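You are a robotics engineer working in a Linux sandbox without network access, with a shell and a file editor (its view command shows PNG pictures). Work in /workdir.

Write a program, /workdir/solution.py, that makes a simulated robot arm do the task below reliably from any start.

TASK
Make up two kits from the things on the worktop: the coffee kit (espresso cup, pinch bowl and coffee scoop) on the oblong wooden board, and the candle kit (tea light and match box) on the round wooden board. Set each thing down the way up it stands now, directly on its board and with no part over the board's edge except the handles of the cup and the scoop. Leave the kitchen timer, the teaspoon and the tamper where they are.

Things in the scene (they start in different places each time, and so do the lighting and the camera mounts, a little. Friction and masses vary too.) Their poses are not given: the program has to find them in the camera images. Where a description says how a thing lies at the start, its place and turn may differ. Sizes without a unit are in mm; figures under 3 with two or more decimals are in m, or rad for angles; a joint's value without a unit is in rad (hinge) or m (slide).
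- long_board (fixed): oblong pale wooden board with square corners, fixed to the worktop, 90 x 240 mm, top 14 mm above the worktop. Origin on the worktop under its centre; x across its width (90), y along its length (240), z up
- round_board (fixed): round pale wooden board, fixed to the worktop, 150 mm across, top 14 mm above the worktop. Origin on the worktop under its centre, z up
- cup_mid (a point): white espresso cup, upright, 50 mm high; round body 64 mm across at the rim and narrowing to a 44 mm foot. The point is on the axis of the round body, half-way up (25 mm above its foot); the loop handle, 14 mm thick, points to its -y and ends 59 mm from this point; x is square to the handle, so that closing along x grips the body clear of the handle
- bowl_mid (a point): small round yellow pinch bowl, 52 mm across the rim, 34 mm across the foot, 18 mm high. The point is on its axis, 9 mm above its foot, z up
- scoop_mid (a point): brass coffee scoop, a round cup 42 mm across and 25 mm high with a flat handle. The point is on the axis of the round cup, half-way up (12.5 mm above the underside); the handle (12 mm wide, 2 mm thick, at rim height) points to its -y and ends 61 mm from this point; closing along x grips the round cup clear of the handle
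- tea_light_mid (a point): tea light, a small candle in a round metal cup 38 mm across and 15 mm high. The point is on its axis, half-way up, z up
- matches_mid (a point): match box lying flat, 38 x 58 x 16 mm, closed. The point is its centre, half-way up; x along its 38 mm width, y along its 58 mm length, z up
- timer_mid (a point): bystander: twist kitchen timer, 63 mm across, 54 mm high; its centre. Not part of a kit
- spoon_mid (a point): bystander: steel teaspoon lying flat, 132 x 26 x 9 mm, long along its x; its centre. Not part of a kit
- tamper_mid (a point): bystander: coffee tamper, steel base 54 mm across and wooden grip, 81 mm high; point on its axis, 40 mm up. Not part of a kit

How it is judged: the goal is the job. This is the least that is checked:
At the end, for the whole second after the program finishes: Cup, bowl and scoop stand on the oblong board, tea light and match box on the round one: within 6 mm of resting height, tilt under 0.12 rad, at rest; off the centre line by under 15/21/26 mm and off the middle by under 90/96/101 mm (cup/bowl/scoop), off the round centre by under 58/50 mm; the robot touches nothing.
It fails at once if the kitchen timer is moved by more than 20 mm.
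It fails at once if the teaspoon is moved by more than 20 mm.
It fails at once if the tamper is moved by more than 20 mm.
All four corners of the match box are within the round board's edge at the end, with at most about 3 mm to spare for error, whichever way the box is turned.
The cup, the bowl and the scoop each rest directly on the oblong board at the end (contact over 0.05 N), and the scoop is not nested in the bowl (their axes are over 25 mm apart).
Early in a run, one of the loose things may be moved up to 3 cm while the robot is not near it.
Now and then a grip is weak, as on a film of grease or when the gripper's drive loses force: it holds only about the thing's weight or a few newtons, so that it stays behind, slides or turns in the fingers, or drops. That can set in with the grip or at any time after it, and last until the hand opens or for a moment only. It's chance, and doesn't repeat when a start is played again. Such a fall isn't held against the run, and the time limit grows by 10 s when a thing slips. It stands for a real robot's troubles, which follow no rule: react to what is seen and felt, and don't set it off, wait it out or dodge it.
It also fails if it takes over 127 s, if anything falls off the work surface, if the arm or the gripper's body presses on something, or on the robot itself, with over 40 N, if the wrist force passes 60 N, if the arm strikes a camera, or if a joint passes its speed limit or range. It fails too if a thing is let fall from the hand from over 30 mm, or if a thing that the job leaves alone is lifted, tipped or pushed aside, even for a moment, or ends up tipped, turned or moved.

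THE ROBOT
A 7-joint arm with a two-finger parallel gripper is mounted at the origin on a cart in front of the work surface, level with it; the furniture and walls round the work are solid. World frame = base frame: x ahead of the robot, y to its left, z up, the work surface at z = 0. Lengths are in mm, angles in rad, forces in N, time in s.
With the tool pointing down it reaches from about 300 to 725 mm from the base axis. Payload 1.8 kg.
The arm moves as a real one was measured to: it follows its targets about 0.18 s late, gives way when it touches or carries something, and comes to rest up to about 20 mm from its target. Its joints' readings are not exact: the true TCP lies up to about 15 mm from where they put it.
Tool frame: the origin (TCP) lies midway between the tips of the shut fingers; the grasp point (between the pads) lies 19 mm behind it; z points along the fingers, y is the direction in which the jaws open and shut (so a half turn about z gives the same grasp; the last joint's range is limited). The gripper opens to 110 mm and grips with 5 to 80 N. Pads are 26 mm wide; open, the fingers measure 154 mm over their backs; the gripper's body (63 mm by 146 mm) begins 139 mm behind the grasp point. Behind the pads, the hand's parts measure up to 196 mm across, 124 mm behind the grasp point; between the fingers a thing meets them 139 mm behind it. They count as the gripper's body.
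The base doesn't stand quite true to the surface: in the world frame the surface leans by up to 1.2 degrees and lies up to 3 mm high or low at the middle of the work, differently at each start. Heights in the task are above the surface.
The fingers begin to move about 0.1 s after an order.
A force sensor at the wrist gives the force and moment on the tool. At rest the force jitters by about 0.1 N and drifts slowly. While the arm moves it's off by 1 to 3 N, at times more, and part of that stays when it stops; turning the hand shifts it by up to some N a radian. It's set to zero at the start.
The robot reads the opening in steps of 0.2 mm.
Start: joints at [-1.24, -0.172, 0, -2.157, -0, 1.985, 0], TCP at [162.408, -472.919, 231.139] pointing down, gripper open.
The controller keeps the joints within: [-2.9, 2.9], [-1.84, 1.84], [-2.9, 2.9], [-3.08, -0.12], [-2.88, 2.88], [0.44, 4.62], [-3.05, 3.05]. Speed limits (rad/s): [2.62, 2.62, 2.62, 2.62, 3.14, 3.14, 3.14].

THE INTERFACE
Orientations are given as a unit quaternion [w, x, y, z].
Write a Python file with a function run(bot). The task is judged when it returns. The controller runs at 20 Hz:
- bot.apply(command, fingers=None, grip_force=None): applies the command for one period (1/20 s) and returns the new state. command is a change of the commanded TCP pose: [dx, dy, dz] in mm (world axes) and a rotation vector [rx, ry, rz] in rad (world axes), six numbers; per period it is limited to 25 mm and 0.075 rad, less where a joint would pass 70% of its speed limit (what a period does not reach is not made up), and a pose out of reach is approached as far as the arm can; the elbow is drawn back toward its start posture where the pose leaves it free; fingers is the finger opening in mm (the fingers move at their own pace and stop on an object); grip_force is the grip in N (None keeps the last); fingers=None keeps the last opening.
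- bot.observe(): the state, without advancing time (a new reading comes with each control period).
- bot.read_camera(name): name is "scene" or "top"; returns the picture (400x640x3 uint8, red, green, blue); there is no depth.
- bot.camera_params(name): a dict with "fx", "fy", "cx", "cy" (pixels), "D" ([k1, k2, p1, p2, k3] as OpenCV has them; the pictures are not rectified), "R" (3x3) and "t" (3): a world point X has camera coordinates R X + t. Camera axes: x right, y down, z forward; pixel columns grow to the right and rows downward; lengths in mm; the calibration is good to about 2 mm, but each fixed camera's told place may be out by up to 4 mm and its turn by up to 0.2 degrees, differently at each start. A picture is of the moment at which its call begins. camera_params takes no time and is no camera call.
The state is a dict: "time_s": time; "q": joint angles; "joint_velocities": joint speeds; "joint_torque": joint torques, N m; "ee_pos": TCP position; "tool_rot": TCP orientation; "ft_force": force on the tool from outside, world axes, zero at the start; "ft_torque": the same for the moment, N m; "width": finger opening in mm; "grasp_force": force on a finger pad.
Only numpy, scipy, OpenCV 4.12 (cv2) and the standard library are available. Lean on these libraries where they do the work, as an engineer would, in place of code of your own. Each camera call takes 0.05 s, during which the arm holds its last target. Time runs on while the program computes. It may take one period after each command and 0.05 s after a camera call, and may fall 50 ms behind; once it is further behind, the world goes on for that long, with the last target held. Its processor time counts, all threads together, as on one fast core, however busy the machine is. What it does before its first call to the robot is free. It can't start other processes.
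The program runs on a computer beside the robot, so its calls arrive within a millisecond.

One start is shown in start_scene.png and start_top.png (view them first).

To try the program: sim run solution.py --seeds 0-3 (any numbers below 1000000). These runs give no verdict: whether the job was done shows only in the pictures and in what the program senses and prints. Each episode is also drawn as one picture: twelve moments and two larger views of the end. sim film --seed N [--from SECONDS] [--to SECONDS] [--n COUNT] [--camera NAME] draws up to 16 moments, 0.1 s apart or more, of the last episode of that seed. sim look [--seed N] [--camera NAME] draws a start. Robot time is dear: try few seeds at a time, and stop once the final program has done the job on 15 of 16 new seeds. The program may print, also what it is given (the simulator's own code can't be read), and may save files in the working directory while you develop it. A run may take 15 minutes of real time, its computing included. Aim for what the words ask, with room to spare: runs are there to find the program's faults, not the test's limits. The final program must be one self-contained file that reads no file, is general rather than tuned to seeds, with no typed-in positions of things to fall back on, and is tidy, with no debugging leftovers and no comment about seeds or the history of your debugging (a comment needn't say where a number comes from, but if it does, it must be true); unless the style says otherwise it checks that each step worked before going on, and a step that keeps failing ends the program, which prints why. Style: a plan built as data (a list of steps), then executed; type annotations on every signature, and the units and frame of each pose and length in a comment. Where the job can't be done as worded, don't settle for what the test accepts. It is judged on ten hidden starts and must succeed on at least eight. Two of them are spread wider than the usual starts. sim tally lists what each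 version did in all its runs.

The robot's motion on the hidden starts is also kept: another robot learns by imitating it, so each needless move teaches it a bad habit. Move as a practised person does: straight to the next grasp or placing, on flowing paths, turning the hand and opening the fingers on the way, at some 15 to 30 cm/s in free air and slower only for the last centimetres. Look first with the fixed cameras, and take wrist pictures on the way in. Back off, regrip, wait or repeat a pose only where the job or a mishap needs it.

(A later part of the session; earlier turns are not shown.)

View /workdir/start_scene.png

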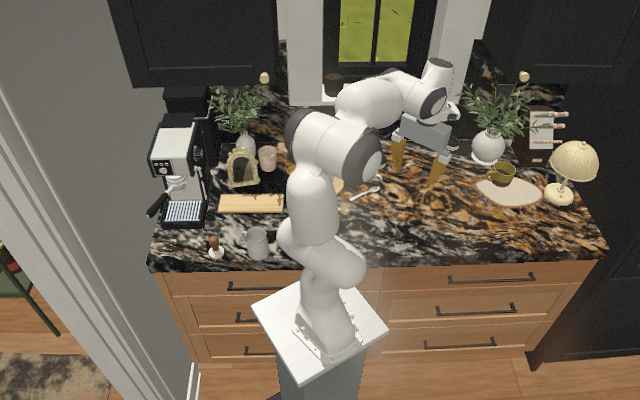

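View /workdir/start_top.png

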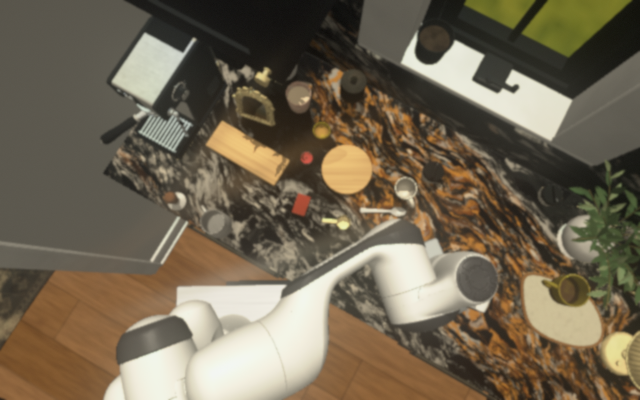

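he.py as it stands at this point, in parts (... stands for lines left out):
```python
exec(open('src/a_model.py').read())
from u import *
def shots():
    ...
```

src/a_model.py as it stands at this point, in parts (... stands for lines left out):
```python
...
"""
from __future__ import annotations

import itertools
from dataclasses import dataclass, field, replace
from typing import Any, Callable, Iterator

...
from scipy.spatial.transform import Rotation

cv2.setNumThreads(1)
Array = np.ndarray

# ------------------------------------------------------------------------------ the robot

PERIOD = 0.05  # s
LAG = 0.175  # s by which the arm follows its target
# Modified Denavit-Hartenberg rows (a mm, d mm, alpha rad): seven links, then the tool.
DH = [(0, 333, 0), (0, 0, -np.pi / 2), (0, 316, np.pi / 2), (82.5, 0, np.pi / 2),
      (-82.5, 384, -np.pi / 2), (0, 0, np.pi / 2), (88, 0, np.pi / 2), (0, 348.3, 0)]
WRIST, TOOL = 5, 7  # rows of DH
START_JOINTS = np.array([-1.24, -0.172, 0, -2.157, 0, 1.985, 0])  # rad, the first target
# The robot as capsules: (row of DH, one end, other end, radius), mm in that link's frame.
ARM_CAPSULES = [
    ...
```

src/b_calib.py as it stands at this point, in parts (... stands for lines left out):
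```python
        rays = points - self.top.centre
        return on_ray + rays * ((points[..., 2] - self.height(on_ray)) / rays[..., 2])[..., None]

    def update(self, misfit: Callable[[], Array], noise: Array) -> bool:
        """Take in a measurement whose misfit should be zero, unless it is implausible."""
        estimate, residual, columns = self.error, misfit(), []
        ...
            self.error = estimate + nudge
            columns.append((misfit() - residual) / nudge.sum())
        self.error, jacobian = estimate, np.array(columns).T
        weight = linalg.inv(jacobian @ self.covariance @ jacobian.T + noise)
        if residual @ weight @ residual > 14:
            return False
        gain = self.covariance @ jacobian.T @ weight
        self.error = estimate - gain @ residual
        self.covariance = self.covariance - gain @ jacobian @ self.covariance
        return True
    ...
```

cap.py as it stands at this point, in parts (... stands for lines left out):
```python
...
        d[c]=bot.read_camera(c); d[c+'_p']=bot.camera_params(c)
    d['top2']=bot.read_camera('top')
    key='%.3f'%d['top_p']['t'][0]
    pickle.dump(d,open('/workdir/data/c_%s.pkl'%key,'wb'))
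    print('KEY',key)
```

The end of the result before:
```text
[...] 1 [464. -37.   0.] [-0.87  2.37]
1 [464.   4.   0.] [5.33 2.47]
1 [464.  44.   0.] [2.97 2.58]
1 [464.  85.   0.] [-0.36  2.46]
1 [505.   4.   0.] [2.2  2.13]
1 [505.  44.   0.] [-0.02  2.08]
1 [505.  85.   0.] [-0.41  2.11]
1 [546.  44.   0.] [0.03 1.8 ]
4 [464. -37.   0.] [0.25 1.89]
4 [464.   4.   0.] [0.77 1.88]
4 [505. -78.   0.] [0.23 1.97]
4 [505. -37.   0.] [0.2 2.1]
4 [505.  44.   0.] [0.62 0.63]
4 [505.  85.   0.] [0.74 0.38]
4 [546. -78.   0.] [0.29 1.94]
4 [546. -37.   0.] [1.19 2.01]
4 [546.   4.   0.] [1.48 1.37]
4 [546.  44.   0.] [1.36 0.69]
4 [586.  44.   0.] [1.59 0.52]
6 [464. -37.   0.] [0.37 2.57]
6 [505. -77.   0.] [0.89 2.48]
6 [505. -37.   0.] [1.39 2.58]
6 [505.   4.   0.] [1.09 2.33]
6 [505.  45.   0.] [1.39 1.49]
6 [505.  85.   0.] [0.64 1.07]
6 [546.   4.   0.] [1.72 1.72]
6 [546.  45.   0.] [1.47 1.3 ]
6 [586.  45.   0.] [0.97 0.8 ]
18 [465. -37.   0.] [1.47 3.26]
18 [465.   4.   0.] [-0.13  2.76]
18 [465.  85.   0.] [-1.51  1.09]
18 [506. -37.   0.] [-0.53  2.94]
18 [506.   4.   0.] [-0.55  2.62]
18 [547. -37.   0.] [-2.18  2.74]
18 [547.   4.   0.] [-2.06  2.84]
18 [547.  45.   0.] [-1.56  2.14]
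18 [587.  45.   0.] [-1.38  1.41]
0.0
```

```bash
cd /workdir; python3 - <<'E'
t=open('src/c_vision.py').read()
t=t.replace("        self.visible = FREE_WORKTOP & (enlarge(hidden) < 0.5)\n","        self.unhidden = enlarge(hidden) < 0.5\n        self.visible = FREE_WORKTOP & self.unhidden\n")
t=t.replace('''            return ramp(warm, 0.25, 0.45) * ramp(abs(yellow + 0.08), 0.2, 0.12)
''','''            brown = ramp(warm, 0.25, 0.45) * ramp(abs(yellow + 0.08), 0.2, 0.12)
            return brown * ramp(cv2.blur(brown, (41, 41)), 0.45, 0.3)
''')
t=t.replace("def match_worktop(top: View, scene: View, calibration: Calibration) -> None:","def match_worktop(top: View, scene: View, bare: Array, calibration: Calibration) -> None:")
t=t.replace('''"""Match patches of the worktop's pattern between the cameras, which shows how it leans."""''','''"""Match the bare worktop (a mask of GRID) between the cameras, which shows how it leans."""''')
t=t.replace("size, reach, matches = 20, 12, []","size, reach, matches = 16, 22, []")
t=t.replace("np.uint8(top.visible & scene.visible), np.ones((2 * size, 2 * size)))","np.uint8(top.unhidden & scene.unhidden & bare), np.ones((2 * size,) * 2),\n                     borderValue=0)")
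t=t.replace("both[::size, ::size]) * size","both[::20, ::20]) * 20").replace("if best > 0.96:","if best > 0.96 and patch.std() > 15:")
t+='''

class Scene:
    """What is known of the things, kept up to date from the pictures."""

    # Least score to believe in a thing at a new place, and to see it again at its known place.
    NEW_SCORE = {"cup": 0.62, "bowl": 0.5, "timer": 0.4, "tamper": 0.4, "teaspoon": 0.45}
    USUAL_NEW_SCORE, AGAIN_SCORE = 0.68, 0.45

    def __init__(self, bot: Any) -> None:
        self.bot = bot
        self.cameras = {name: Camera(name, bot.camera_params(name)) for name in ("top", "scene")}
        self.calibration = Calibration(self.cameras["top"])
        self.spots: dict[str, Spot] = {}
        self.misses = dict.fromkeys(SHAPES, 0)  # clear views in a row that did not show it
        self.in_hand: str | None = None
        self.changed = False  # whether a kit thing has turned up, moved or gone since planning

    def boards(self) -> dict[str, Spot]:
        """The boards found so far."""
        return {name: spot for name, spot in self.spots.items() if name in KITS}

    def picture(self, camera_name: str, at_rest: bool) -> Callable[[], View]:
        """Take a picture, calibrate on it if the arm is at rest, and return its view's maker."""
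        state, camera = self.bot.observe(), self.cameras[camera_name]
        image, q = self.bot.read_camera(camera_name).astype(np.float32), state["q"]
        if camera_name == "scene":
            image = cv2.GaussianBlur(image, (0, 0), 0.6)
        if at_rest:
            self.calibration.use_outline(camera, image, q, WRIST, [wrist_cap()])
            self.calibration.use_outline(camera, image, q, TOOL, hand_parts(state["width"]))
        return lambda: View(camera, image, self.calibration, self.calibration.frames(q),
                            state["time_s"])

    def first_look(self) -> None:
        """Find the boards and all that the arm does not hide from both cameras."""
        top_view, scene_view = self.picture("top", True), self.picture("scene", True)
        top = top_view()
        for name in KITS:
            found = top.find(name, top.visible, {}, 2)
            if not found or found[0].score < 0.55:
                raise Failure(f"the {name} is not to be seen")
            self.spots[name] = found[0]
        for name in (*BOARD_OF, *BYSTANDERS):
            self.track(name, top)
        bare = np.all([inset(*board, GRID) < -15 for board in self.boards().items()], axis=0)
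        bare &= (ROOM_GRID[..., 0] > WORK_AREA[0, 0]) & CLEAR_OF_FURNITURE
        match_worktop(top, scene_view(), bare, self.calibration)
        from_behind = scene_view()
        for name in [name for name in BOARD_OF if name not in self.spots] + ["teaspoon"]:
            self.track(name, from_behind, ~ndimage.minimum_filter(top.unhidden, 61))

    def watch(self, at_rest: bool = False) -> Iterator[None]:
        """Take a top picture and work through it, a little at each turn of the iterator."""
        view = self.picture("top", at_rest)()
        for name in (*BOARD_OF, *BYSTANDERS):
            doubtful = name not in self.spots or self.spots[name].score < 0.62
            if name != self.in_hand and (name in BOARD_OF or doubtful and at_rest):
                yield
                self.track(name, view)

    def track(self, name: str, view: View, within: Any = True) -> None:
        """Update one thing from a view, looking only within a mask of GRID."""
        old, region = self.spots.get(name), view.visible & within
        expected = old is not None and name in BOARD_OF and self.misses[name] < 2
        if expected:
            if not view.shows(name, old.xy, old.yaw):
                return
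            region &= patch_around(old.xy, 50)
        for other, spot in self.spots.items():
            if other != name and (name in BYSTANDERS or other in BOARD_OF and spot.score > 0):
                region &= ~patch_around(spot.xy, SHAPES[other].width / 2 + 3)
        found = view.find(name, region, self.boards(), 2 if expected else 3) if region.any() else []
        if expected:
            found.append(view.fit(name, view.paint(name), old.xy, old.base))

        def same(spot: Spot) -> bool:
            return old is not None and np.linalg.norm(spot.xy - old.xy) < (5 if old.seen >= 0 else 12)

        def merit(spot: Spot) -> float:
            new = self.NEW_SCORE.get(name, self.USUAL_NEW_SCORE)
            return spot.score - (self.AGAIN_SCORE if same(spot) else new)

        found = [spot for spot in found if merit(spot) > 0
                 and (name in BYSTANDERS or view.shows(name, spot.xy, spot.yaw))]
        best = max(found, key=lambda spot: spot.score + 0.05 * same(spot), default=None)
        if name in BYSTANDERS:
            if best and (old is None or best.score > old.score):
                self.spots[name] = best
        elif best is None:
            self.misses[name] += expected
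        else:
            self.changed |= not same(best)
            clearer_before = same(best) and old.seen >= 0 and old.score > best.score
            self.spots[name] = replace(old, seen=best.seen) if clearer_before else best
            self.misses[name] = 0

    def located(self, name: str) -> bool:
        """Whether the top camera has shown the thing where it is thought to be."""
        return name in self.spots and self.spots[name].seen >= 0 and self.misses[name] < 2

    def on_its_board(self, name: str) -> bool:
        """Whether the thing's body is thought to be wholly on its board, with room to spare."""
        if name not in self.spots:
            return False
        board, rim = BOARD_OF[name], body_outline(name, self.spots[name])
        return bool(inset(board, self.spots[board], rim).min() > 3)
'''
t=t.replace('''FREE_WORKTOP = (((ROOM_GRID > WORK_AREA[0]) & (ROOM_GRID < WORK_AREA[1])).all(-1)
                & (clearances(at_height(GRID, 0.0), FURNITURE).min(-1) > 20))
''','''

def patch_around(xy: Array, radius: float) -> Array:
    """The mask of GRID within radius (mm) of xy (mm, work frame)."""
    row, column = np.rint((xy - VIEW_CORNER) / CELL).astype(int).tolist()
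    return cv2.circle(np.zeros(GRID.shape[:2], np.uint8), (column, row), int(radius / CELL), 1, -1) > 0
''')
t=t.replace('''# mm, room frame
''','''# mm, room frame
CLEAR_OF_FURNITURE = clearances(at_height(GRID, 0.0), FURNITURE).min(-1) > 20
FREE_WORKTOP = CLEAR_OF_FURNITURE & ((ROOM_GRID > WORK_AREA[0]) & (ROOM_GRID < WORK_AREA[1])).all(-1)
''')
a=t.index("def at_height");b=t.index("def template");ah=t[a:b];t=t[:a]+t[b:]
t=t.replace("def prism(",ah+'''def body_outline(name: str, spot: Spot) -> Array:
    """Points (mm, work frame) round a thing's body, without its handle."""
    shape, ring = SHAPES[name], heading(np.arange(12) * np.pi / 6)
    local = (ring if shape.is_round else np.sign(ring.round(3))) * [shape.length, shape.width] / 2
    return spot.xy + local @ [heading(spot.yaw), heading(spot.yaw + np.pi / 2)]


def prism(''',1)
t=t.replace("    def paint(self","    @functools.lru_cache(maxsize=1)\n    def paint(self")
open('src/c_vision.py','w').write(t)
t=open('src/a_model.py').read()
t=t.replace("import itertools","import functools\nimport itertools").replace("Array = np.ndarray\n",'''Array = np.ndarray


class Mishap(Exception):
    """A step did not work, and the plan has to be made anew."""


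class Failure(Exception):
    """The job cannot go on."""

''')
open('src/a_model.py','w').write(t)
E
cat > src/d_plan.py <<'E'


# ------------------------------------------------------------------------ grasps and paths
# A hand pose is an array of the TCP's x, y, z (mm, work frame), the yaw of tool x (rad), the
# hand's tilt toward tool x (rad) and the fingers' opening (mm).

Z, YAW, TILT, OPENING = 2, 3, 4, 5
TILTS = (0.0, 0.15, -0.15, 0.3, -0.3, 0.45, -0.45, 0.6, -0.6)  # rad, to duck the wall cabinet
TILT_COST = 5.0  # s per rad; all costs are counted as seconds
FREE_SPEED, RISE_SPEED, FALL_SPEED, FEEL_SPEED = 250.0, 130.0, 110.0, 26.0  # mm/s
TURN_SPEED = 1.1  # rad/s
SMOOTHING = np.hanning(15)[1:-1] / np.hanning(15).sum()  # rounds a path's corners
TIP_GAP = 1.5  # mm left under the fingertips when gripping a low thing
TIP_HEIGHT = {"cup": 22.0, "scoop": 7.0}  # mm above the underside; other things are low
RELEASE_PLAY = 18.0  # mm by which the fingers open to let go
HAND_POINTS = np.concatenate(hand_parts(0) + [part * [0, 1, 1] for part in hand_parts(0)[3:]])
HAND_SIDES = np.concatenate(hand_parts(2) + [part * [0, 1, 1] for part in hand_parts(2)[3:]]) - HAND_POINTS


@dataclass(frozen=True)
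class Hold:
    """How a thing sits in the hand."""
    name: str
    width: float  # mm between the pads
    turn: float  # rad, its yaw less the hand's
    tilt: float  # rad, the hand's
    ahead: float  # mm from the TCP to its axis, along the hand's yaw
    below: float  # mm from the TCP down to its underside

    def hand_pose(self, xy: Array, base: float, yaw: float, play: float) -> Array:
        """The hand pose at yaw (rad) for the thing at xy and base, opened by play (all mm)."""
        return np.r_[xy - self.ahead * heading(yaw), base + self.below, yaw, self.tilt,
                     self.width + play]

    def spot(self, pose: Array) -> Spot:
        """Where the thing is at this hand pose."""
        return Spot(pose[:2] + self.ahead * heading(pose[YAW]), pose[YAW] + self.turn,
                    pose[Z] - self.below)

    def points(self, poses: Array) -> Array:
        """Points on the thing (mm, work frame) for each of the hand poses."""
        shape, spot = SHAPES[self.name], self.spot(np.zeros(6))
        local = at_height(body_outline(self.name, spot), spot.base)
        if shape.handle_end:
            xy = [spot.xy + reach * heading(spot.yaw + side * shape.handle_width / 2 / reach)
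                  for reach in (shape.handle_end, shape.handle_end - 18) for side in (1, -1)]
            local = np.r_[local, at_height(np.array(xy), spot.base + shape.handle_underside)]
        yaw = poses[:, YAW, None]
        xy = local[:, :1] * heading(yaw) + local[:, 1:2] * heading(yaw + np.pi / 2)
        return poses[:, None, :3] + at_height(xy, local[:, 2])


def tool_rotation(poses: Array) -> Rotation:
    """The tool's orientation in the work frame at hand poses."""
    return Rotation.from_euler("ZY", poses[..., YAW:OPENING]) * Rotation.from_euler("x", np.pi)


def posture(poses: Array) -> tuple[Array, Array]:
    """The links' 4x4 poses (mm, work frame) at each hand pose, with the elbow straight up as
    the controller keeps it, and the cost (s) of coming near the joints' limits."""
    def unit(vectors: Array) -> Array:
        return vectors / np.linalg.norm(vectors, axis=-1, keepdims=True)

    def frame(origin: Array, y: Array, z: Array) -> Array:
        columns = np.stack(np.broadcast_arrays(np.cross(y, z), y, z, origin), -1)
        return np.concatenate([columns, np.broadcast_to(np.eye(4)[3:], (len(poses), 1, 4))], 1)

    _, tool_y, tool_z = tool_rotation(poses).as_matrix().transpose(2, 0, 1)
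    up, crank = np.array([0, 0, 1.0]), DH[3][0]
    upper, lower = np.hypot(DH[2][1], crank), np.hypot(DH[4][1], crank)
    shoulder, last_joint = DH[0][1] * up, poses[:, :3] - DH[7][1] * tool_z
    forearm = unit(last_joint * [1, 1, 0])
    for _ in range(3):
        side = unit(np.cross(forearm, tool_z))
        wrist = last_joint - DH[6][0] * np.cross(tool_z, side)
        out, span = unit(wrist * [1, 1, 0]), np.linalg.norm(wrist - shoulder, axis=-1)[:, None]
        rise = np.arcsin((wrist - shoulder)[:, 2:] / span)
        bends = [np.arccos(np.clip((span ** 2 + a * a - b * b) / (2 * span * a), -1, 1))
                 + np.arcsin(crank / a) for a, b in ((upper, lower), (lower, upper))]
        upper_arm, forearm = (np.cos(pitch) * out + np.sin(pitch) * up
                              for pitch in (rise + bends[0], rise - bends[1]))
    left, elbow = np.cross(up, out), shoulder + DH[2][1] * upper_arm
    frames = [frame(shoulder, left, up), frame(shoulder, -upper_arm, left),
              frame(elbow, left, upper_arm),
              frame(elbow + crank * np.cross(left, upper_arm), forearm, -left),
              frame(wrist, side, forearm), frame(wrist, -tool_z, -side),
              frame(last_joint, tool_y, tool_z), frame(poses[:, :3], tool_y, tool_z)]
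    twist = np.arctan2(-side[:, 0], side[:, 1]) - poses[:, YAW]  # rad, about the last joint's angle
    strain = [(span[:, 0] - 660) / 15, (260 - span[:, 0]) / 10, (abs(twist) - 2.5) / 0.07,
              ((forearm * tool_z).sum(1) - 0.88) / 0.02]
    return np.stack(frames, 1), (np.maximum(strain, 0) ** 2).sum(0)


def obstacles(spots: dict[str, Spot], *left_out: str) -> Array:
    """The furniture and the things at these spots as prisms, but for those left out."""
    prisms = list(FURNITURE)
    for name in spots.keys() - set(left_out):
        shape, spot = SHAPES[name], spots[name]
        width = FOOT_WIDTH.get(name, shape.width)
        berth = 22 if name in BYSTANDERS else 12
        prisms.append(prism(spot, (0, 0), (max(shape.length, width), width),
                            shape.is_round * width / 2, (-30, shape.height), berth))
        if shape.handle_end:
            prisms.append(prism(spot, (shape.handle_end / 2, 0), (shape.handle_end, shape.handle_width),
                                0, (-30, shape.handle_height + 3), berth))
    return np.array(prisms)


def survey(poses: Array, prisms: Array, hold: Hold | None) -> tuple[Array, Array]:
    """For each hand pose, the clearance (mm) to each prism and the cost (s) of the posture."""
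    frames, strain = posture(poses)

    def placed(link: int, points: Array) -> Array:
        return points @ frames[:, link, :3, :3].transpose(0, 2, 1) + frames[:, link, None, :3, 3]

    points = placed(TOOL, HAND_POINTS + HAND_SIDES * poses[:, OPENING, None, None] / 2)
    if hold:
        points = np.concatenate([points, hold.points(poses)], 1)
    gaps = clearances(points, prisms).min(1)
    capsules = [capsule for capsule in ARM_CAPSULES + HAND_CAPSULES[:1] if capsule[0] >= WRIST - 1]
    balls = np.concatenate([placed(link, np.linspace(a, b, 4)) for link, a, b, _ in capsules], 1)
    radii = np.repeat([capsule[3] for capsule in capsules], 4)[:, None]
    fixed = gaps[:, :len(FURNITURE)]
    np.minimum(fixed, (clearances(balls, FURNITURE) - radii).min(1), out=fixed)
    return gaps, strain


def crowding(gaps: Array, prisms: Array, berths: Array | None = None) -> Array:
    """The cost (s) of clearances (mm) that fall short of the prisms' berths, or of those given."""
    shortfall = np.maximum((prisms[:, -1] if berths is None else berths) - gaps, 0)
    return (0.05 * shortfall ** 2).sum(-1)


def layouts(board: str, spots: dict[str, Spot], placed: set[str]) -> list[dict[str, Array]]:
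    """Ways to lay out a board's kit (mm, work frame) that agree with what is placed already."""
    spot = spots[board]
    if board == "long board":
        offsets, yaws = {"cup": 69, "bowl": -4, "scoop": -76}, spot.yaw + np.array([0, np.pi])
    else:
        offsets, yaws = {"tea light": 35, "match box": -25}, np.arange(8) * np.pi / 4
    options = [{name: spot.xy + offset * heading(yaw) for name, offset in offsets.items()}
               for yaw in yaws]
    misfit = [sum(np.linalg.norm(option[name] - spots[name].xy) for name in placed & offsets.keys())
              for option in options]
    return [option for option, off in zip(options, misfit) if off < min(misfit) + 12]


def travel_time(start: Array, ends: Array) -> Array:
    """Roughly the time (s) from one hand pose to others, with a little extra for turning."""
    turning = abs(ends[..., YAW] - start[..., YAW]) / TURN_SPEED
    going = np.linalg.norm(ends[..., :2] - start[..., :2], axis=-1) / FREE_SPEED
    return np.maximum(turning, going) + 0.3 * turning


def grasp_options(name: str, spots: dict[str, Spot], start: Array,
                  tilt: float) -> list[tuple[float, Hold, Array]]:
    """The grasps of a thing at one tilt (rad) as (cost in s, hold, hand pose), the best first."""
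    shape, spot = SHAPES[name], spots[name]
    if shape.handle_end:
        skews = np.array([0, 1, -1, 2, -2]) * shape.width / 240
        grips = [(skew, shape.width, 2 * abs(skew)) for skew in skews]
    elif shape.is_round:
        grips = [(spot.yaw - start[YAW] + k * np.pi / 12, shape.width, 0) for k in range(12)]
    else:
        grips = [(0, shape.width, 0), (np.pi / 2, shape.length, 1)]
    below = max(TIP_HEIGHT.get(name, 0), TIP_GAP + PAD_HALF_WIDTH * abs(np.sin(tilt)))
    ahead = np.tan(tilt) * (shape.height - 2 - below)
    bearing, options = np.arctan2(spot.xy[1], spot.xy[0]), []
    for (turn, width, cost), flip, play in itertools.product(grips, (0, np.pi), (30, 16)):
        hold = Hold(name, width, turn + flip, tilt, ahead, below)
        yaw = bearing + wrap(spot.yaw - hold.turn - bearing)
        options.append((cost + (30 - play) / 7, hold, hold.hand_pose(spot.xy, spot.base, yaw, play)))
    costs, holds, poses = zip(*options)
    poses, prisms = np.array(poses), obstacles(spots, name)
    costs = costs + site_cost(poses, prisms, shape.height - below + 15) + travel_time(start, poses)
    return [(costs[k] + TILT_COST * abs(tilt), holds[k], poses[k]) for k in np.argsort(costs)]


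def site_cost(poses: Array, prisms: Array, lift: float) -> Array:
    """The cost (s) of standing at hand poses and of rising from them by lift (mm)."""
    gaps, strain = survey(np.r_[poses, poses + lift * np.eye(6)[Z]], prisms, None)
    return (crowding(gaps, prisms) + strain).reshape(2, -1).max(0)


def best_placing(grasps: list[tuple[float, Hold, Array]], spots: dict[str, Spot],
                 placed: set[str]) -> tuple[float, Hold, Array, Array]:
    """The cheapest way from one of the grasps to the board: cost (s), hold, both hand poses."""
    name, results = grasps[0][1].name, []
    board = BOARD_OF[name]
    for layout in layouts(board, spots, placed):
        xy = layout[name]
        yaws = np.arctan2(xy[1], xy[0]) + np.linspace(-2.4, 2.4, 21)
        prisms = obstacles(spots, name, board)
        kept_free = np.array([*prisms] + [
            prism(Spot(layout[other]), (0, 0), (SHAPES[other].length,) * 2,
                  SHAPES[other].length / 2, (0, 99), 12) for other in layout.keys() - placed - {name}])
        sites: dict[float, tuple[Array, Array]] = {}
        for cost, hold, grasp in grasps:
            if hold.width not in sites:
                poses = np.array([hold.hand_pose(xy, BOARD_HEIGHT, yaw, RELEASE_PLAY) for yaw in yaws])
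                sites[hold.width] = poses, site_cost(poses, prisms, SHAPES[name].height - hold.below + 15)
            poses, costs = sites[hold.width]
            gaps = clearances(hold.points(poses), kept_free).min(1)
            costs = cost + costs + crowding(gaps, kept_free) + travel_time(grasp, poses)
            results.append((float(costs.min()), hold, grasp, poses[costs.argmin()]))
    return min(results, key=lambda result: result[0])


def best_delivery(name: str, spots: dict[str, Spot], placed: set[str],
                  start: Array) -> tuple[float, Hold, Array, Array]:
    """The cheapest way to deliver a thing from a hand pose: cost (s), hold, grasp and placing."""
    best, least = None, 0.0
    for tilt in TILTS:
        if best and best[0] < least + TILT_COST * abs(tilt) + 0.5:
            break
        option = best_placing(grasp_options(name, spots, start, tilt)[:4], spots, placed)
        if best is None or option[0] < best[0]:
            best, least = option, travel_time(start, option[2]) + travel_time(option[2], option[3])
    return best


def timed_path(corners: list[Array], speeds: list[float]) -> Array:
    """Hand poses, one per period, flowing through the corners at the legs' speeds (mm/s)."""
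    legs = np.diff(corners, axis=0)
    times = np.r_[0, np.cumsum(np.maximum(np.linalg.norm(legs[:, :3], axis=1) / speeds,
                                          np.hypot(legs[:, YAW], 2 * legs[:, TILT]) / TURN_SPEED))]
    half = PERIOD * (len(SMOOTHING) // 2)
    ticks = np.arange(-half, times[-1] + half + PERIOD, PERIOD)
    straight = np.array([np.interp(ticks, times, column) for column in np.transpose(corners)]).T
    return ndimage.convolve1d(straight, SMOOTHING, axis=0, mode="nearest")


def best_path(start: Array, goal: Array, lifts: tuple[float, float], prisms: Array,
              hold: Hold | None, feel: float = 0.0) -> Array:
    """A low arch between hand poses that keeps clear of the prisms. It rises and falls by at
    least lifts (mm) at its ends, and goes slowly from feel (mm) above the goal to below it."""
    up, ends = np.eye(6)[Z], np.array([start, goal])
    end_gaps = survey(ends, prisms, hold)[0]
    along = (goal - start)[:2]
    across = np.r_[-along[1], along[0], np.zeros(4)] / max(np.linalg.norm(along), 100)
    tail = [goal + feel * up, goal - (feel + 8) * up] if feel else [goal + 8 * up, goal]
    speeds = [RISE_SPEED, FREE_SPEED, FREE_SPEED, FALL_SPEED, FEEL_SPEED]
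    detours = sorted((0.004 * (first + last + arch + abs(aside)) + abs(turned - 0.5),
                      first, last, arch, aside, turned)
                     for first, last, arch, aside, turned in itertools.product(
                         (0, 20, 45), (0, 20, 45), (0, 30), (0, 70, -70), (0.5, 0.1, 0.9)))
    best_cost, best = np.inf, None
    for cost, first, last, arch, aside, turned in detours:
        if cost > best_cost - 0.1:
            break
        leave, arrive = start + (lifts[0] + first) * up, goal + (lifts[1] + last) * up
        middle = (leave + arrive) / 2 + (arch + np.linalg.norm(along) / 25) * up + aside * across
        middle[TILT], middle[OPENING] = start[TILT] + turned * (goal - start)[TILT], goal[OPENING]
        path = timed_path([start, leave, middle, arrive, *tail], speeds)
        # Near its ends a path cannot keep further off than the ends themselves do.
        away = np.linalg.norm((path[:, None] - ends) * [1, 1, 0, 40, 200, 0], axis=-1)
        checked = np.flatnonzero(away.min(1) > 2)[::2]
        if len(checked):
            berths = np.minimum((end_gaps + 0.4 * away[checked, :, None]).min(1), prisms[:, -1] + 3)
            gaps, strain = survey(path[checked], prisms, hold)
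            cost += (crowding(gaps, prisms, berths) + 0.1 * strain).max()
        if cost < best_cost:
            best_cost, best = cost, path
    return best


def best_viewpoint(start: Array, points: Array, camera: Camera, prisms: Array) -> Array:
    """The nearest hand pose that lets the camera see these points (mm, work frame)."""
    bearing = np.arctan2(start[1], start[0])
    poses = np.array([[*(radius * heading(angle)), 120, start[YAW] + (angle - bearing) / 2, 0, start[OPENING]]
                      for radius in range(400, 701, 50) for angle in np.arange(-1.3, 0.31, 0.08)])
    hidden = [camera.hidden(points, frames, ARM_CAPSULES + HAND_CAPSULES, 15).mean()
              for frames in posture(poses)[0]]
    costs = (site_cost(poses, prisms, 10) + travel_time(start, poses)
             + 20 * np.array(hidden) + 3 * np.sign(hidden))
    return poses[costs.argmin()]
E
cat > src/e_run.py <<'E'


# -------------------------------------------------------------------------------- the arm

GRIP_FORCE = 25.0  # N
TOUCH_FORCE = 2.2  # N upward on the tool that counts as a touch when feeling for one
KNOCK_FORCE = 9.0  # N of sudden change that stops any move


class Arm:
    """Makes the true hand follow hand poses, against the joints' lag, friction and errors."""

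    GAIN = np.array([0.6] * 3 + [0.3] * 3)  # on the error in position and in orientation
    RATE = np.array([4.0] * 3 + [2.5] * 3)  # 1/s, at which that error is integrated

    def __init__(self, bot: Any, calibration: Calibration) -> None:
        self.bot, self.calibration = bot, calibration
        self.state = bot.observe()
        self.error = np.zeros(6)  # mm and rad, work frame
        self.owed = np.zeros(6)  # mm and rad of command still to be sent
        self.gripping = False
        self.forces = [self.state["ft_force"]]  # N, world axes, one per period
        self.restart(self.pose())

    def measure(self) -> tuple[Array, Rotation]:
        """The TCP's position (mm) and the tool's orientation in the work frame."""
        tool = self.calibration.frames(self.state["q"])[TOOL]
        return (self.calibration.work_from_world(tool[:3, 3]),
                self.calibration.lean().inv() * Rotation.from_matrix(tool[:3, :3]))

    def pose(self) -> Array:
        """The hand pose as measured."""
        position, rotation = self.measure()
        yaw, tilt, _ = rotation.as_euler("ZYX")
        rough_yaw = self.state["q"] @ [1, 0, 1, 0, 0, 0, -1]
        return np.r_[position, rough_yaw + wrap(yaw - rough_yaw), tilt, self.state["width"]]

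    def restart(self, pose: Array) -> None:
        """Take this hand pose as the aim, without a jump in the command."""
        self.aim, self.error = pose, np.zeros(6)
        self.history = [(self.state["time_s"], pose)]

    def step(self, pose: Array) -> None:
        """Aim at this hand pose for one period."""
        now = self.bot.observe()["time_s"]
        times, poses = zip(*self.history)
        due = np.array([np.interp(self.state["time_s"] - LAG, times, column)
                        for column in np.transpose(poses)])
        position, rotation = self.measure()
        error = np.r_[due[:3] - position, (tool_rotation(due) * rotation.inv()).as_rotvec()]
        turn = tool_rotation(pose) * tool_rotation(self.aim).inv()
        self.owed += np.r_[(pose - self.aim)[:3], turn.as_rotvec()]
        self.owed += self.GAIN * (error - self.error) + self.RATE * PERIOD * error
        command = self.owed / max(1, np.linalg.norm(self.owed[:3]) / 24.5,
                                  np.linalg.norm(self.owed[3:]) / 0.074)
        self.state = self.bot.apply(command, fingers=0.0 if self.gripping else float(pose[OPENING]),
                                    grip_force=GRIP_FORCE)
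        self.history = self.history[-16:] + [(now, self.aim), (self.state["time_s"], pose)]
        self.forces = self.forces[-12:] + [self.state["ft_force"]]
        self.owed, self.aim, self.error = self.owed - command, pose, error

    def push(self) -> Array:
        """The force (N, world axes) that has come upon the tool in the last half second."""
        return self.forces[-1] - np.median(self.forces[:8], axis=0)

    def follow(self, path: Array, feel_below: float, each_period: Callable[[int], None]) -> bool:
        """Follow a path, calling each_period with the periods left, and return whether it ended
        in a touch. Light touches count on the way down, below the TCP height feel_below (mm)."""
        for index, pose in enumerate(path):
            self.step(pose)
            push = self.push()
            feeling = index > path[:, Z].argmax() and self.measure()[0][Z] < feel_below
            if np.linalg.norm(push) > KNOCK_FORCE or feeling and push[Z] > TOUCH_FORCE:
                here = np.r_[self.measure()[0], pose[YAW:]]
                self.owed = np.r_[(here - pose)[:3] + 3 * push / np.linalg.norm(push), 0, 0, 0]
                self.restart(here)
                return True
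            if np.linalg.norm(self.error[:3]) > 35:
                self.owed = np.r_[-2 * self.error[:3], 0, 0, 0]
                self.restart(self.pose())
                self.step(self.aim)
                raise Mishap("the arm is held back")
            each_period(len(path) - index)
        return False

    def work_fingers(self, opening: float | None) -> None:
        """Open the fingers to opening (mm), or grip if None, and wait until they stop."""
        self.gripping = opening is None
        for period in range(30):
            before = self.state["width"]
            self.step(np.r_[self.aim[:OPENING], before if opening is None else opening])
            if period >= 3 and abs(self.state["width"] - before) < 0.5:
                break


# ------------------------------------------------------------------------------- the plan

MAX_TRIES = 4  # of one step


@dataclass(frozen=True)
class Step:
    """One step of the plan: a method of Job and the things that it concerns."""
    action: Callable[..., None]
    things: tuple[str, ...]

    def __str__(self) -> str:
        return f"{self.action.__name__.replace('_', ' ')} the {', '.join(self.things)}"


class Job:
    """The kitting job: makes the plan and carries out its steps."""

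    def __init__(self, bot: Any) -> None:
        self.scene = Scene(bot)
        self.scene.first_look()
        self.arm = Arm(bot, self.scene.calibration)
        self.hold: Hold | None = None
        self.clear_height = 0.0  # mm, that the TCP must rise to before it goes sideways
        self.watching: Iterator[None] = iter(())

    def placed(self) -> set[str]:
        """The things that are thought to be on their boards."""
        return {name for name in BOARD_OF if self.scene.on_its_board(name)}

    def make_plan(self) -> list[Step]:
        """The steps that are left: the handiest delivery first, and a last look at the kits."""
        scene, plan = self.scene, []
        spots, placed, pose = dict(scene.spots), self.placed(), self.arm.aim
        waiting = [name for name in BOARD_OF if name not in placed and scene.located(name)]
        while waiting:
            options = {name: best_delivery(name, spots, placed, pose) for name in waiting}
            name = min(waiting, key=lambda name: self.priority(options[name], pose, spots))
            _, hold, _, pose = options[name]
            plan += [Step(action, (name,)) for action in (Job.reach_for, Job.grip, Job.carry, Job.let_go_of)]
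            spots[name] = hold.spot(pose)
            placed.add(name)
            waiting.remove(name)
        if plan or not all(map(scene.located, BOARD_OF)):
            plan.append(Step(Job.look_at, tuple(BOARD_OF)))
        scene.changed = False
        return plan

    def priority(self, delivery: tuple[float, Hold, Array, Array], start: Array,
                 spots: dict[str, Spot]) -> float:
        """The cost (s) of doing a delivery next from the hand pose start, and not later."""
        cost, hold, grasp, placing = delivery
        around = spots[hold.name].xy + 55 * heading(np.arange(8) * np.pi / 4)
        unseen = self.scene.cameras["top"].hidden(at_height(around, 10.0), posture(start[None])[0][0],
                                                  ARM_CAPSULES + HAND_CAPSULES, 0).mean()
        return cost - np.linalg.norm((placing - grasp)[:2]) / FREE_SPEED + 2 * unseen

    def execute(self) -> None:
        """Carry out the plan, making it anew after a mishap or when a thing has moved."""
        tries: Counter[Step] = Counter()
        while plan := self.make_plan():
            for step in plan:
                tries[step] += 1
                if tries[step] > MAX_TRIES:
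                    raise Failure(f"tried {MAX_TRIES} times to {step}")
                try:
                    step.action(self, *step.things)
                except Mishap as mishap:
                    print(f"Could not {step}: {mishap}.")
                    break
                if self.scene.changed and self.hold is None:
                    break

    def keep_watch(self, periods_left: int) -> None:
        """Go on with the latest top picture, or take a new one unless the hand is arriving."""
        if next(self.watching, "done") == "done" and periods_left > 25:
            self.watching = itertools.chain(self.scene.watch(), [None] * 3)

    def look_now(self) -> None:
        """Calibrate on the resting arm and update the things."""
        self.watching = iter(())
        self.scene.picture("scene", at_rest=True)
        for _ in self.scene.watch(at_rest=True):
            pass

    def rise(self) -> float:
        """How far (mm) the empty hand has to rise before it goes sideways."""
        return max(self.clear_height - self.arm.aim[Z], 0.0)

    def reach_for(self, name: str) -> None:
        """Bring the open fingers round a thing; for a low one, down to what it stands on."""
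        scene, arm, shape = self.scene, self.arm, SHAPES[name]
        spot = scene.spots[name]
        _, hold, grasp, _ = best_delivery(name, scene.spots, self.placed(), arm.aim)
        low = name not in TIP_HEIGHT
        feel = scene.calibration.height_doubt(arm.state["q"]) * low
        path = best_path(arm.aim, grasp, (self.rise(), shape.height - hold.below + 20),
                         obstacles(scene.spots), None, feel)

        def check(periods_left: int) -> None:
            self.keep_watch(periods_left)
            if not scene.located(name) or np.linalg.norm(scene.spots[name].xy - spot.xy) > 5:
                raise Mishap("it has moved")

        self.clear_height = spot.base + shape.height + 18
        touched = arm.follow(path, spot.base + shape.height + 10, check)
        tip_drop = PAD_HALF_WIDTH * abs(np.sin(hold.tilt))
        if touched and arm.aim[Z] - tip_drop > spot.base + max(feel, 7):
            scene.spots[name] = replace(spot, seen=-np.inf)
            self.clear_height = max(self.clear_height, arm.aim[Z] + 20)
            arm.step(arm.aim)
            raise Mishap("the fingers met something on the way")
        if touched:
            scene.calibration.use_touch(arm.state["q"], spot.base + tip_drop)
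            arm.restart(np.r_[grasp[:2], arm.pose()[Z] + TIP_GAP, grasp[YAW:]])
        elif low:
            raise Mishap("the fingers found no surface")
        self.hold = hold

    def grip(self, name: str) -> None:
        """Shut the fingers and check by their opening that they hold the thing."""
        arm, spot = self.arm, self.scene.spots[name]
        self.scene.in_hand = name
        arm.work_fingers(None)
        self.scene.picture("top", at_rest=True)
        pose = arm.pose()
        if abs(pose[OPENING] - self.hold.width) > 5:
            self.lose(spot, self.hold.width + 30)
            raise Mishap(f"the fingers stopped {pose[OPENING]:.0f} mm apart")
        self.hold = replace(self.hold, width=pose[OPENING], below=pose[Z] - spot.base,
                            ahead=(spot.xy - pose[:2]) @ heading(pose[YAW]))

    def carry(self, name: str) -> None:
        """Carry the thing low to its board, and lower it until the board bears it."""
        scene, arm, hold = self.scene, self.arm, self.hold
        placing = best_placing([(0.0, hold, arm.aim)], scene.spots, self.placed() - {name})[3]
        placing[OPENING] = hold.width
        feel = scene.calibration.height_doubt(arm.state["q"])
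        path = best_path(arm.aim, placing, (28, 22), obstacles(scene.spots, name), hold, feel)

        def check(periods_left: int) -> None:
            if arm.state["width"] < hold.width - 12:
                self.lose(replace(hold.spot(arm.pose()), base=0.0), hold.width + RELEASE_PLAY)
                scene.misses[name] = 2
                raise Mishap("it slipped from the fingers")
            self.keep_watch(periods_left)

        if not arm.follow(path, placing[Z] + 18, check):
            self.lose(hold.spot(placing), hold.width + RELEASE_PLAY)
            raise Mishap("the board was not felt")
        if np.linalg.norm((arm.aim - placing)[:2]) > 10:
            raise Failure("knock while carrying")

    def let_go_of(self, name: str) -> None:
        """Open the fingers, check that they are free, and look round from there."""
        spot = replace(self.hold.spot(self.arm.pose()), base=BOARD_HEIGHT)
        opening = self.hold.width + RELEASE_PLAY
        self.lose(spot, opening)
        if self.arm.state["width"] < opening - RELEASE_PLAY / 2:
            raise Mishap("the fingers did not open")
        self.look_now()

    def lose(self, spot: Spot, opening: float) -> None:
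        """Open the fingers (mm) and note the spot where the thing should now be found."""
        name = self.hold.name
        self.arm.work_fingers(opening)
        self.scene.spots[name] = replace(spot, score=0.0, seen=-np.inf)
        self.scene.in_hand = self.hold = None
        self.watching = iter(())
        self.clear_height = spot.base + SHAPES[name].height + 18

    def look_at(self, *names: str) -> None:
        """Draw the hand back until the top camera shows the things not yet seen in place."""
        scene, arm = self.scene, self.arm
        wanted = [name for name in names if not scene.located(name)]
        ring = heading(np.arange(12) * np.pi / 6)
        points = np.concatenate([np.zeros((1, 2)) + 1000] + [
            scene.spots[name].xy + ring * (max(SHAPES[name].length / 2, SHAPES[name].handle_end) + 5 + 20 * scene.misses[name])
            if name in scene.spots else GRID[FREE_WORKTOP][::211] for name in wanted])
        prisms = obstacles(scene.spots)
        viewpoint = best_viewpoint(arm.aim, at_height(points, 10.0), scene.cameras["top"], prisms)
        path = best_path(arm.aim, viewpoint, (self.rise(), 8), prisms, None)
        self.clear_height = 0.0
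        if arm.follow(path, -np.inf, self.keep_watch):
            raise Mishap("the hand met something on the way")
        self.look_now()
        if missing := [name for name in names if not scene.located(name)]:
            raise Mishap(f"no sight of the {', '.join(missing)}")


def run(bot: Any) -> None:
    """Make up both kits, or print why that could not be done."""
    try:
        Job(bot).execute()
        print("Both kits are made up.")
    except Failure as failure:
        print(f"Stopped: {failure}.")
E
python3 - <<'E'
t=open('src/a_model.py').read()
t=t.replace("from dataclasses import dataclass, field, replace","from collections import Counter\nfrom dataclasses import dataclass, replace")
open('src/a_model.py','w').write(t)
t=open('src/c_vision.py').read()
t=t.replace("    handle_height: float = 0.0\n","    handle_underside: float = 0.0\n    handle_height: float = 0.0\n")
t=t.replace("handle_width=12, handle_height=25)","handle_width=12, handle_underside=20,\n                   handle_height=25)").replace("handle_width=14, handle_height=42)","handle_width=14, handle_underside=8,\n                 handle_height=42)")
open('src/c_vision.py','w').write(t)
t=open('src/b_calib.py').read()
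a=t.index("    def update(");b=t.index("        weight = linalg.inv(")
t=t[:a]+'''    def linearise(self, quantity: Callable[[], Array]) -> tuple[Array, Array]:
        """A quantity's value at the estimated errors, and its derivative by them."""
        estimate, value, columns = self.error, quantity(), []
        for nudge in np.diag(0.1 * self.spread):
            self.error = estimate + nudge
            columns.append((quantity() - value) / nudge.sum())
        self.error = estimate
        return value, np.array(columns).T

    def height_doubt(self, q: Array) -> float:
        """By how much (mm) the TCP's height may be out, near the joint readings q (rad)."""
        _, jacobian = self.linearise(lambda: self.height(self.frames(q)[TOOL, :3, 3]))
        return 3.5 + 2.5 * float(np.sqrt(jacobian @ self.covariance @ jacobian))

    def update(self, misfit: Callable[[], Array], noise: Array) -> bool:
        """Take in a measurement whose misfit should be zero, unless it is implausible."""
        residual, jacobian = self.linearise(misfit)
'''+t[b:].replace("estimate - gain","self.error - gain")
open('src/b_calib.py','w').write(t)
E
cat > src/z_dev.py <<'E'


import pickle, traceback
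_run = run
class _Rec:
    def __init__(s, bot): s.b=bot; s.log=[]; s.pics=[]; s.job=None; s.ev=[]
    def observe(s): return s.b.observe()
    def camera_params(s,n): return s.b.camera_params(n)
    def read_camera(s,n):
        st=s.b.observe(); im=s.b.read_camera(n); s.pics.append((n,st,im,dict(s.job.scene.spots) if s.job else {},s.job.scene.in_hand if s.job else None)); return im
    def apply(s,c,**k):
        st=s.b.apply(c,**k); a=s.job.arm; s.log.append((st,np.array(c),k,a.aim.copy(),a.error.copy(),a.calibration.error.copy())); return st
def run(bot):
    np.set_printoptions(suppress=True,linewidth=200,precision=2)
    r=_Rec(bot); lines=[]
    def say(*a): lines.append(' '.join(str(x) for x in ('%5.1f'%bot.observe()['time_s'],)+a))
    saved={}
    def wrapf(n):
        f=saved[n]=getattr(Job,n)
        @functools.wraps(f)
        def g(self,*a):
            r.job=self; t=bot.observe()['time_s']
            try: return f(self,*a)
            except Mishap as m: say('MISHAP',m); raise
            finally:
                r.ev.append((n,a,t,bot.observe()['time_s']))
                say(n,a[0] if len(a)==1 else '',self.arm.pose(),'F',self.arm.push(),'%.1f'%self.arm.state['grasp_force'], ('ahead %.1f below %.1f'%(self.hold.ahead,self.hold.below)) if self.hold and n in('grip','reach_for') else '')
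        setattr(Job,n,g)
    for n in ('make_plan','reach_for','grip','carry','let_go_of','look_at'): wrapf(n)
    tr=Scene.track; errs=[]
    def track(self,name,view,*a):
        old=self.spots.get(name); m=self.misses[name]; tr(self,name,view,*a); new=self.spots.get(name)
        if self.misses[name]>m: say('   miss',name)
        if new is not None and (old is None or old.seen<0<=new.seen or np.linalg.norm(old.xy-new.xy)>3):
            say('   see',name,view.camera.name,new.xy,'yaw %.2f sc %.2f base %d'%(new.yaw,new.score,new.base),'' if old is None else ('d',new.xy-old.xy,'dyaw %.2f last %.1f'%(wrap(new.yaw-old.yaw),old.seen)))
            if old is not None and old.score==0: errs.append('%s %.1f'%(name,np.linalg.norm(old.xy-new.xy)))
            if old is not None and old.seen>=0 and name in BOARD_OF and np.linalg.norm(old.xy-new.xy)>6: errs.append('MOVED %s %.0f t%.1f-%.1f'%(name,np.linalg.norm(old.xy-new.xy),old.seen,new.seen))
    Scene.track=track
    try: _run(r)
    except Exception: print(traceback.format_exc())
    finally:
        Scene.track=tr
        for n,f in saved.items(): setattr(Job,n,f)
        key='%.3f'%bot.camera_params('top')['t'][0]
        d=lambda S:{n:vars(s) for n,s in S.items()}
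        if r.job:
            S=r.job.scene.spots
            print('err',errs); print('margin',{n:round(float(inset(b,S[b],body_outline(n,S[n])).min()),1) for n,b in BOARD_OF.items() if n in S})
            say('cal',r.job.scene.calibration.error/r.job.scene.calibration.spread)
        pickle.dump(dict(log=r.log,pics=[(a,b,c,d(s),h) for a,b,c,s,h in r.pics],ev=r.ev,lines=lines,spots=d(r.job.scene.spots) if r.job else {},top_p=bot.camera_params('top'),scene_p=bot.camera_params('scene')),open('/workdir/data/c_%s.pkl'%key,'wb'))
        print('KEY',key)
E
cat > go.sh <<'E'
#!/bin/bash
cd /workdir
cat src/[a-e]_*.py > solution.py; cat solution.py src/z_dev.py > dev.py
sim run dev.py --seeds $1 > run.log; grep -v -e KEY -e printed: run.log | sed 's/(forces smoothed.*limit)//'
python3 - <<'P'
import re,os
for blk in re.split(r'(?m)^(?=seed \d+:)',open('run.log').read()):
    m=re.match(r'seed (\d+):.*?KEY (\S+)',blk,re.S)
    if m: os.rename(f'data/c_{m[2]}.pkl',f'data/r{m[1]}.pkl')
P
E
cat > ln.py <<'E'
import pickle,sys
for s in sys.argv[1:]: print('seed',s);print('\n'.join(pickle.load(open(f'data/r{s}.pkl','rb'))['lines']))
E
cat > off.py <<'E'
# first look and planning on recorded starts, without the simulator
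import sys,time,os
os.system('cat src/[a-e]_*.py > solution.py')
from solution import *
from u import load
np.set_printoptions(suppress=True,linewidth=200,precision=1)
class B:
    def __init__(s,d):s.d=d
    def observe(s):return s.d['state']
    def camera_params(s,n):return s.d[n+'_p']
    def read_camera(s,n):return s.d[n]
if __name__=='__main__':
 for s in range(int(sys.argv[1]),int(sys.argv[2])):
    t=time.time();j=Job(B(load(s)));t1=time.time();P=j.make_plan();t2=time.time();cal=j.scene.calibration
    qm=np.array([-.5,.2,0,-2.3,0,2.5,0]);err=cal.work_from_world(cal.frames(qm)[7][:3,3])-link_frames(qm)[7][:3,3]
    spots=dict(j.scene.spots);placed=set();pose=j.arm.aim;o='';rise=0
    for st in P[:-1:4]:
        n=st.things[0];c,h,g,p=best_delivery(n,spots,placed,pose);t3=time.time()
        best_path(pose,g,(rise,SHAPES[n].height-h.below+20),obstacles(spots),None,5);g2=g.copy();g2[5]=h.width;p2=p.copy();p2[5]=h.width
        best_path(g2,p2,(28,22),obstacles(spots,n),h,5)
        o+=' %s c%.1f t%.2f (%.2fs)'%(n[:3],c-travel_time(pose,g)-travel_time(g,p),h.tilt,time.time()-t3);pose=p;spots[n]=h.spot(p);placed.add(n);rise=SHAPES[n].height+18-h.below
    print(s,'%.1f %.1f'%(t1-t,t2-t1),cal.error[19:]*[1,57,57],err,'%.1f'%cal.height_doubt(qm),o,[n+('?' if n in j.scene.spots else '') for n in BOARD_OF if not j.scene.located(n)],[n for n in BYSTANDERS if n not in j.scene.spots])
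 print(abs(posture(j.arm.aim[None])[0][0]-cal.frames(j.arm.state['q'])).max((1,2)),abs(posture(j.arm.aim[None])[0][0]-cal.frames(j.arm.state['q']))[:,:3,:3].max())
E
chmod +x go.sh; OMP_NUM_THREADS=1 python3 off.py 0 40
```

```text
0 0.9 0.4 [ 0. -0. -0.] [-2.9  4.5 -1.2] 9.7  bow c0.0 t0.00 (0.01s) cup c0.0 t0.00 (0.08s) sco c3.4 t0.60 (0.01s) ['tea light?', 'match box?'] []
1 0.8 0.4 [ 0.4 -0.1  0.4] [-6.7  8.7 -0.3] 9.9  tea c0.0 t0.00 (0.34s) sco c1.1 t-0.15 (0.32s) mat c1.0 t0.00 (0.05s) cup c1.3 t0.15 (0.09s) bow c1.4 t0.00 (0.62s) [] []
2 0.8 0.6 [0.4 0.1 0.7] [-3.6  6.1 -2.1] 8.7  tea c0.0 t0.00 (0.06s) sco c0.0 t0.00 (0.04s) mat c0.0 t0.00 (0.02s) bow c0.8 t0.15 (0.37s) cup c3.1 t0.30 (0.02s) [] []
3 0.8 0.3 [0.5 0.  0.3] [-2.3  1.7  0.6] 10.6  mat c0.0 t0.00 (0.02s) sco c0.0 t0.00 (0.04s) bow c0.0 t0.00 (0.18s) cup c-0.0 t0.00 (0.06s) tea c0.0 t0.00 (0.40s) [] []
4 0.7 0.6 [0. 0. 0.] [-9.4  7.1 -0.3] 10.3  cup c0.0 t0.00 (0.01s) mat c0.0 t0.00 (0.04s) tea c0.0 t0.00 (0.01s) bow c0.8 t0.15 (0.33s) sco c1.5 t0.30 (0.02s) [] []
5 0.6 0.3 [ 0.8 -0.4  0.7] [-8.2  6.9 -2.4] 8.7  cup c0.0 t0.00 (0.01s) mat c1.0 t0.00 (0.03s) bow c1.3 t-0.15 (0.67s) sco c0.8 t0.15 (0.07s) ['tea light'] []
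6 0.6 0.3 [ 0.6 -0.3 -0.4] [-5.1  4.4 -1.1] 10.5  sco c-0.0 t0.00 (0.01s) tea c0.1 t0.00 (0.06s) cup c0.0 t0.00 (0.05s) mat c0.2 t0.00 (0.04s) bow c0.0 t0.00 (0.01s) [] []
7 0.6 0.2 [0.9 0.2 0.9] [-6.5  6.7 -3.2] 8.8  cup c0.0 t0.00 (0.01s) tea c0.0 t0.00 (0.01s) sco c0.0 t0.00 (0.03s) mat c0.0 t0.00 (0.06s) ['bowl'] []
8 0.6 0.5 [0.6 0.  0.4] [-3.9  3.2  0.5] 10.6  cup c0.0 t0.00 (0.01s) tea c0.8 t0.15 (0.30s) mat c1.9 t-0.15 (0.24s) ['bowl', 'scoop?'] []
9 0.6 0.1 [0. 0. 0.] [-0.4  8.6 -0.6] 11.6  tea c0.0 t0.00 (0.01s) bow c0.0 t0.00 (0.09s) sco c0.5 t0.00 (0.03s) cup c0.5 t0.00 (0.02s) ['match box'] []
10 0.6 0.8 [0. 0. 0.] [-4.1  5.4  0.1] 11.6  tea c-0.0 t0.00 (0.07s) bow c0.0 t0.00 (0.07s) mat c1.1 t0.00 (0.13s) cup c-0.0 t0.00 (0.01s) sco c3.7 t-0.60 (0.77s) [] []
11 0.9 0.3 [ 0.2  0.2 -0.5] [-7.2  1.6  0.4] 9.3  sco c-0.0 t0.00 (0.02s) tea c0.8 t0.15 (0.05s) cup c0.0 t0.00 (0.02s) ['bowl', 'match box'] []
12 0.9 0.2 [0. 0. 0.] [-5.4  6.7  1. ] 10.7  bow c0.0 t0.00 (0.04s) tea c0.0 t0.00 (0.02s) cup c0.2 t0.00 (0.05s) ['scoop?', 'match box'] []
13 0.8 0.3 [0.4 0.  0.2] [-3.7  5.2 -0.2] 10.5  tea c0.0 t0.00 (0.01s) bow c0.0 t0.00 (0.03s) cup c0.0 t0.00 (0.06s) mat c0.8 t0.15 (0.41s) ['scoop?'] []
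14 0.9 0.8 [0.2 0.  0.1] [-6.7  8.5 -0. ] 10.5  cup c0.0 t0.00 (0.01s) sco c0.0 t0.00 (0.10s) mat c1.8 t-0.15 (0.31s) ['bowl', 'tea light'] ['teaspoon']
15 0.6 0.6 [-0.5  0.2  0.3] [-1.9  4.9  1.3] 10.5  bow c0.0 t0.00 (0.01s) mat c0.0 t0.00 (0.01s) cup c1.5 t-0.15 (0.15s) sco c8.2 t0.60 (0.60s) ['tea light'] []
16 0.6 0.7 [0.5 0.  0.3] [-9.6  3.2 -2.5] 10.5  tea c0.0 t0.00 (0.03s) cup c0.7 t0.00 (0.01s) mat c1.0 t0.00 (0.02s) bow c0.8 t0.15 (0.37s) sco c5.9 t0.00 (0.25s) [] []
17 0.7 0.3 [1.  0.  0.6] [-8.1  6.8 -0.9] 10.6  cup c0.0 t0.00 (0.01s) bow c3.3 t0.00 (0.12s) sco c19.7 t0.30 (0.56s) ['tea light', 'match box'] []
18 0.6 0.3 [ 1.8 -0.1  0.5] [-7.3 11.2 -4.8] 8.8  bow c-0.0 t0.00 (0.07s) cup c-0.0 t0.00 (0.01s) mat c-0.0 t0.00 (0.29s) tea c0.0 t0.00 (0.01s) ['scoop?'] []
19 0.6 0.4 [0.1 0.1 0.4] [-5.7 12.3 -2. ] 8.8  mat c0.0 t0.00 (0.01s) sco c0.0 t0.00 (0.01s) tea c0.9 t0.15 (0.64s) cup c1.8 t0.15 (0.04s) ['bowl'] []
20 0.7 0.1 [ 1.7  0.3 -0.4] [-5.3 -0.4 -2.7] 8.7  tea c0.0 t0.00 (0.01s) sco c0.0 t0.00 (0.01s) cup c1.8 t0.15 (0.01s) ['bowl', 'match box?'] []
21 0.6 0.3 [0.1 0.  0.1] [-4.2  8.6 -0.8] 10.5  bow c0.0 t0.00 (0.01s) sco c0.0 t0.00 (0.01s) tea c-0.0 t0.00 (0.33s) mat c-0.0 t0.00 (0.02s) ['cup'] []
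22 0.6 0.6 [-0.1 -0.  -0.2] [-5.5  1.8 -0.5] 9.5  bow c0.0 t0.00 (0.01s) tea c-0.0 t0.00 (0.28s) sco c0.0 t0.00 (0.01s) mat c0.2 t0.00 (0.01s) cup c2.9 t-0.15 (0.04s) [] []
23 0.5 0.3 [0. 0. 0.] [-2.5  2.5  0.7] 11.6  cup c0.0 t0.00 (0.01s) mat c0.0 t0.00 (0.03s) bow c0.0 t0.00 (0.31s) sco c1.4 t0.15 (0.14s) tea c0.1 t0.00 (0.01s) [] []
24 0.6 0.6 [-0.2  0.1  0.1] [-8.7 11.1 -0.8] 10.5  bow c0.0 t0.00 (0.01s) tea c0.0 t0.00 (0.01s) cup c0.8 t-0.15 (0.01s) mat c1.8 t-0.15 (0.16s) ['scoop'] []
25 0.6 0.9 [ 0.4 -0.1  0.2] [-6.4  2.4 -1.1] 10.0  bow c-0.0 t0.00 (0.03s) sco c0.2 t0.00 (0.01s) cup c0.5 t0.00 (0.01s) tea c0.0 t0.00 (0.01s) mat c1.8 t0.15 (0.01s) [] []
26 0.7 0.2 [0. 0. 0.] [-8.5  7.1 -0.1] 11.6  tea c0.0 t0.00 (0.06s) cup c0.0 t0.00 (0.05s) mat c0.0 t0.00 (0.09s) sco c0.8 t0.15 (0.26s) ['bowl'] ['teaspoon']
27 0.6 0.5 [1.2 0.4 0.7] [-5.4  6.6 -3.7] 8.6  bow c0.0 t0.00 (0.02s) sco c0.0 t0.00 (0.01s) cup c-0.0 t0.00 (0.04s) tea c1.4 t-0.15 (0.03s) ['match box'] []
28 0.6 0.3 [0. 0. 0.] [-5.9  9.3 -0.6] 11.6  cup c0.0 t0.00 (0.01s) bow c0.0 t0.00 (0.07s) mat c0.2 t0.00 (0.27s) sco c0.9 t0.15 (0.30s) ['tea light?'] []
29 0.6 0.2 [0. 0. 0.] [-4.9  8.   0.2] 11.6  tea c-0.0 t0.00 (0.01s) mat c0.0 t0.00 (0.06s) bow c0.7 t0.15 (0.18s) sco c0.1 t0.00 (0.01s) ['cup'] []
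30 0.6 0.2 [ 1.   0.5 -0.3] [-10.6   3.1  -2.9] 9.6  bow c0.0 t0.00 (0.01s) cup c0.2 t0.00 (0.01s) mat c0.0 t0.00 (0.01s) ['scoop?', 'tea light'] []
31 0.6 0.1 [ 0.8 -0.  -0.3] [-3.4  7.7 -2.7] 9.8  tea c0.0 t0.00 (0.14s) cup c0.0 t0.00 (0.01s) sco c0.0 t0.00 (0.36s) ['bowl', 'match box?'] []
32 0.6 0.5 [0.6 0.  0.3] [-4.4 12.1 -0.8] 10.6  bow c-0.0 t0.00 (0.01s) tea c0.0 t0.00 (0.01s) cup c0.8 t0.00 (0.04s) sco c4.3 t-0.15 (0.03s) ['match box'] []
33 0.6 0.3 [0.2 0.  0.1] [-3.8  4.1 -0.6] 10.5  tea c0.1 t0.00 (0.02s) mat c0.1 t0.00 (0.03s) sco c0.7 t0.00 (0.02s) cup c2.7 t0.00 (0.05s) ['bowl?'] []
34 0.6 0.3 [-0.  -0.1  0.1] [-8.4  1.2  0. ] 9.4  bow c0.0 t0.00 (0.01s) tea c0.0 t0.00 (0.02s) mat c0.0 t0.00 (0.02s) sco c0.0 t0.00 (0.01s) cup c0.3 t0.00 (0.04s) [] []
35 0.6 0.7 [1.5 0.1 0.7] [-2.4  3.9 -0.5] 10.0  tea c0.0 t0.00 (0.01s) bow c0.0 t0.00 (0.06s) sco c0.0 t0.00 (0.03s) mat c0.9 t0.15 (0.01s) cup c7.3 t0.00 (0.02s) [] []
36 0.6 0.2 [0. 0. 0.] [-9.1  3.3 -2.1] 11.6  bow c-0.0 t0.00 (0.01s) tea c-0.0 t0.00 (0.02s) cup c-0.0 t0.00 (0.02s) sco c-0.0 t0.00 (0.05s) ['match box'] []
37 0.5 0.6 [ 0.4  0.  -0. ] [-3.   7.4 -1.4] 9.6  cup c0.0 t0.00 (0.01s) sco c0.0 t0.00 (0.10s) bow c0.2 t0.00 (0.42s) tea c0.7 t0.15 (0.03s) mat c1.2 t0.00 (0.08s) [] []
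38 0.7 0.6 [0. 0. 0.] [-3.7  6.9  0.1] 11.8  bow c-0.0 t0.00 (0.01s) cup c0.6 t0.00 (0.01s) mat c0.0 t0.00 (0.01s) tea c1.1 t0.15 (0.08s) ['scoop'] []
39 0.7 0.4 [1.6 0.2 1. ] [-7.   6.4 -3.4] 8.7  mat c0.0 t0.00 (0.01s) cup c0.0 t0.00 (0.01s) sco c0.0 t0.00 (0.03s) bow c1.8 t0.15 (0.38s) ['tea light'] ['teaspoon']
[0.  0.  4.7 5.1 5.8 5.8 6.1 3. ] 0.018127015885422718
```

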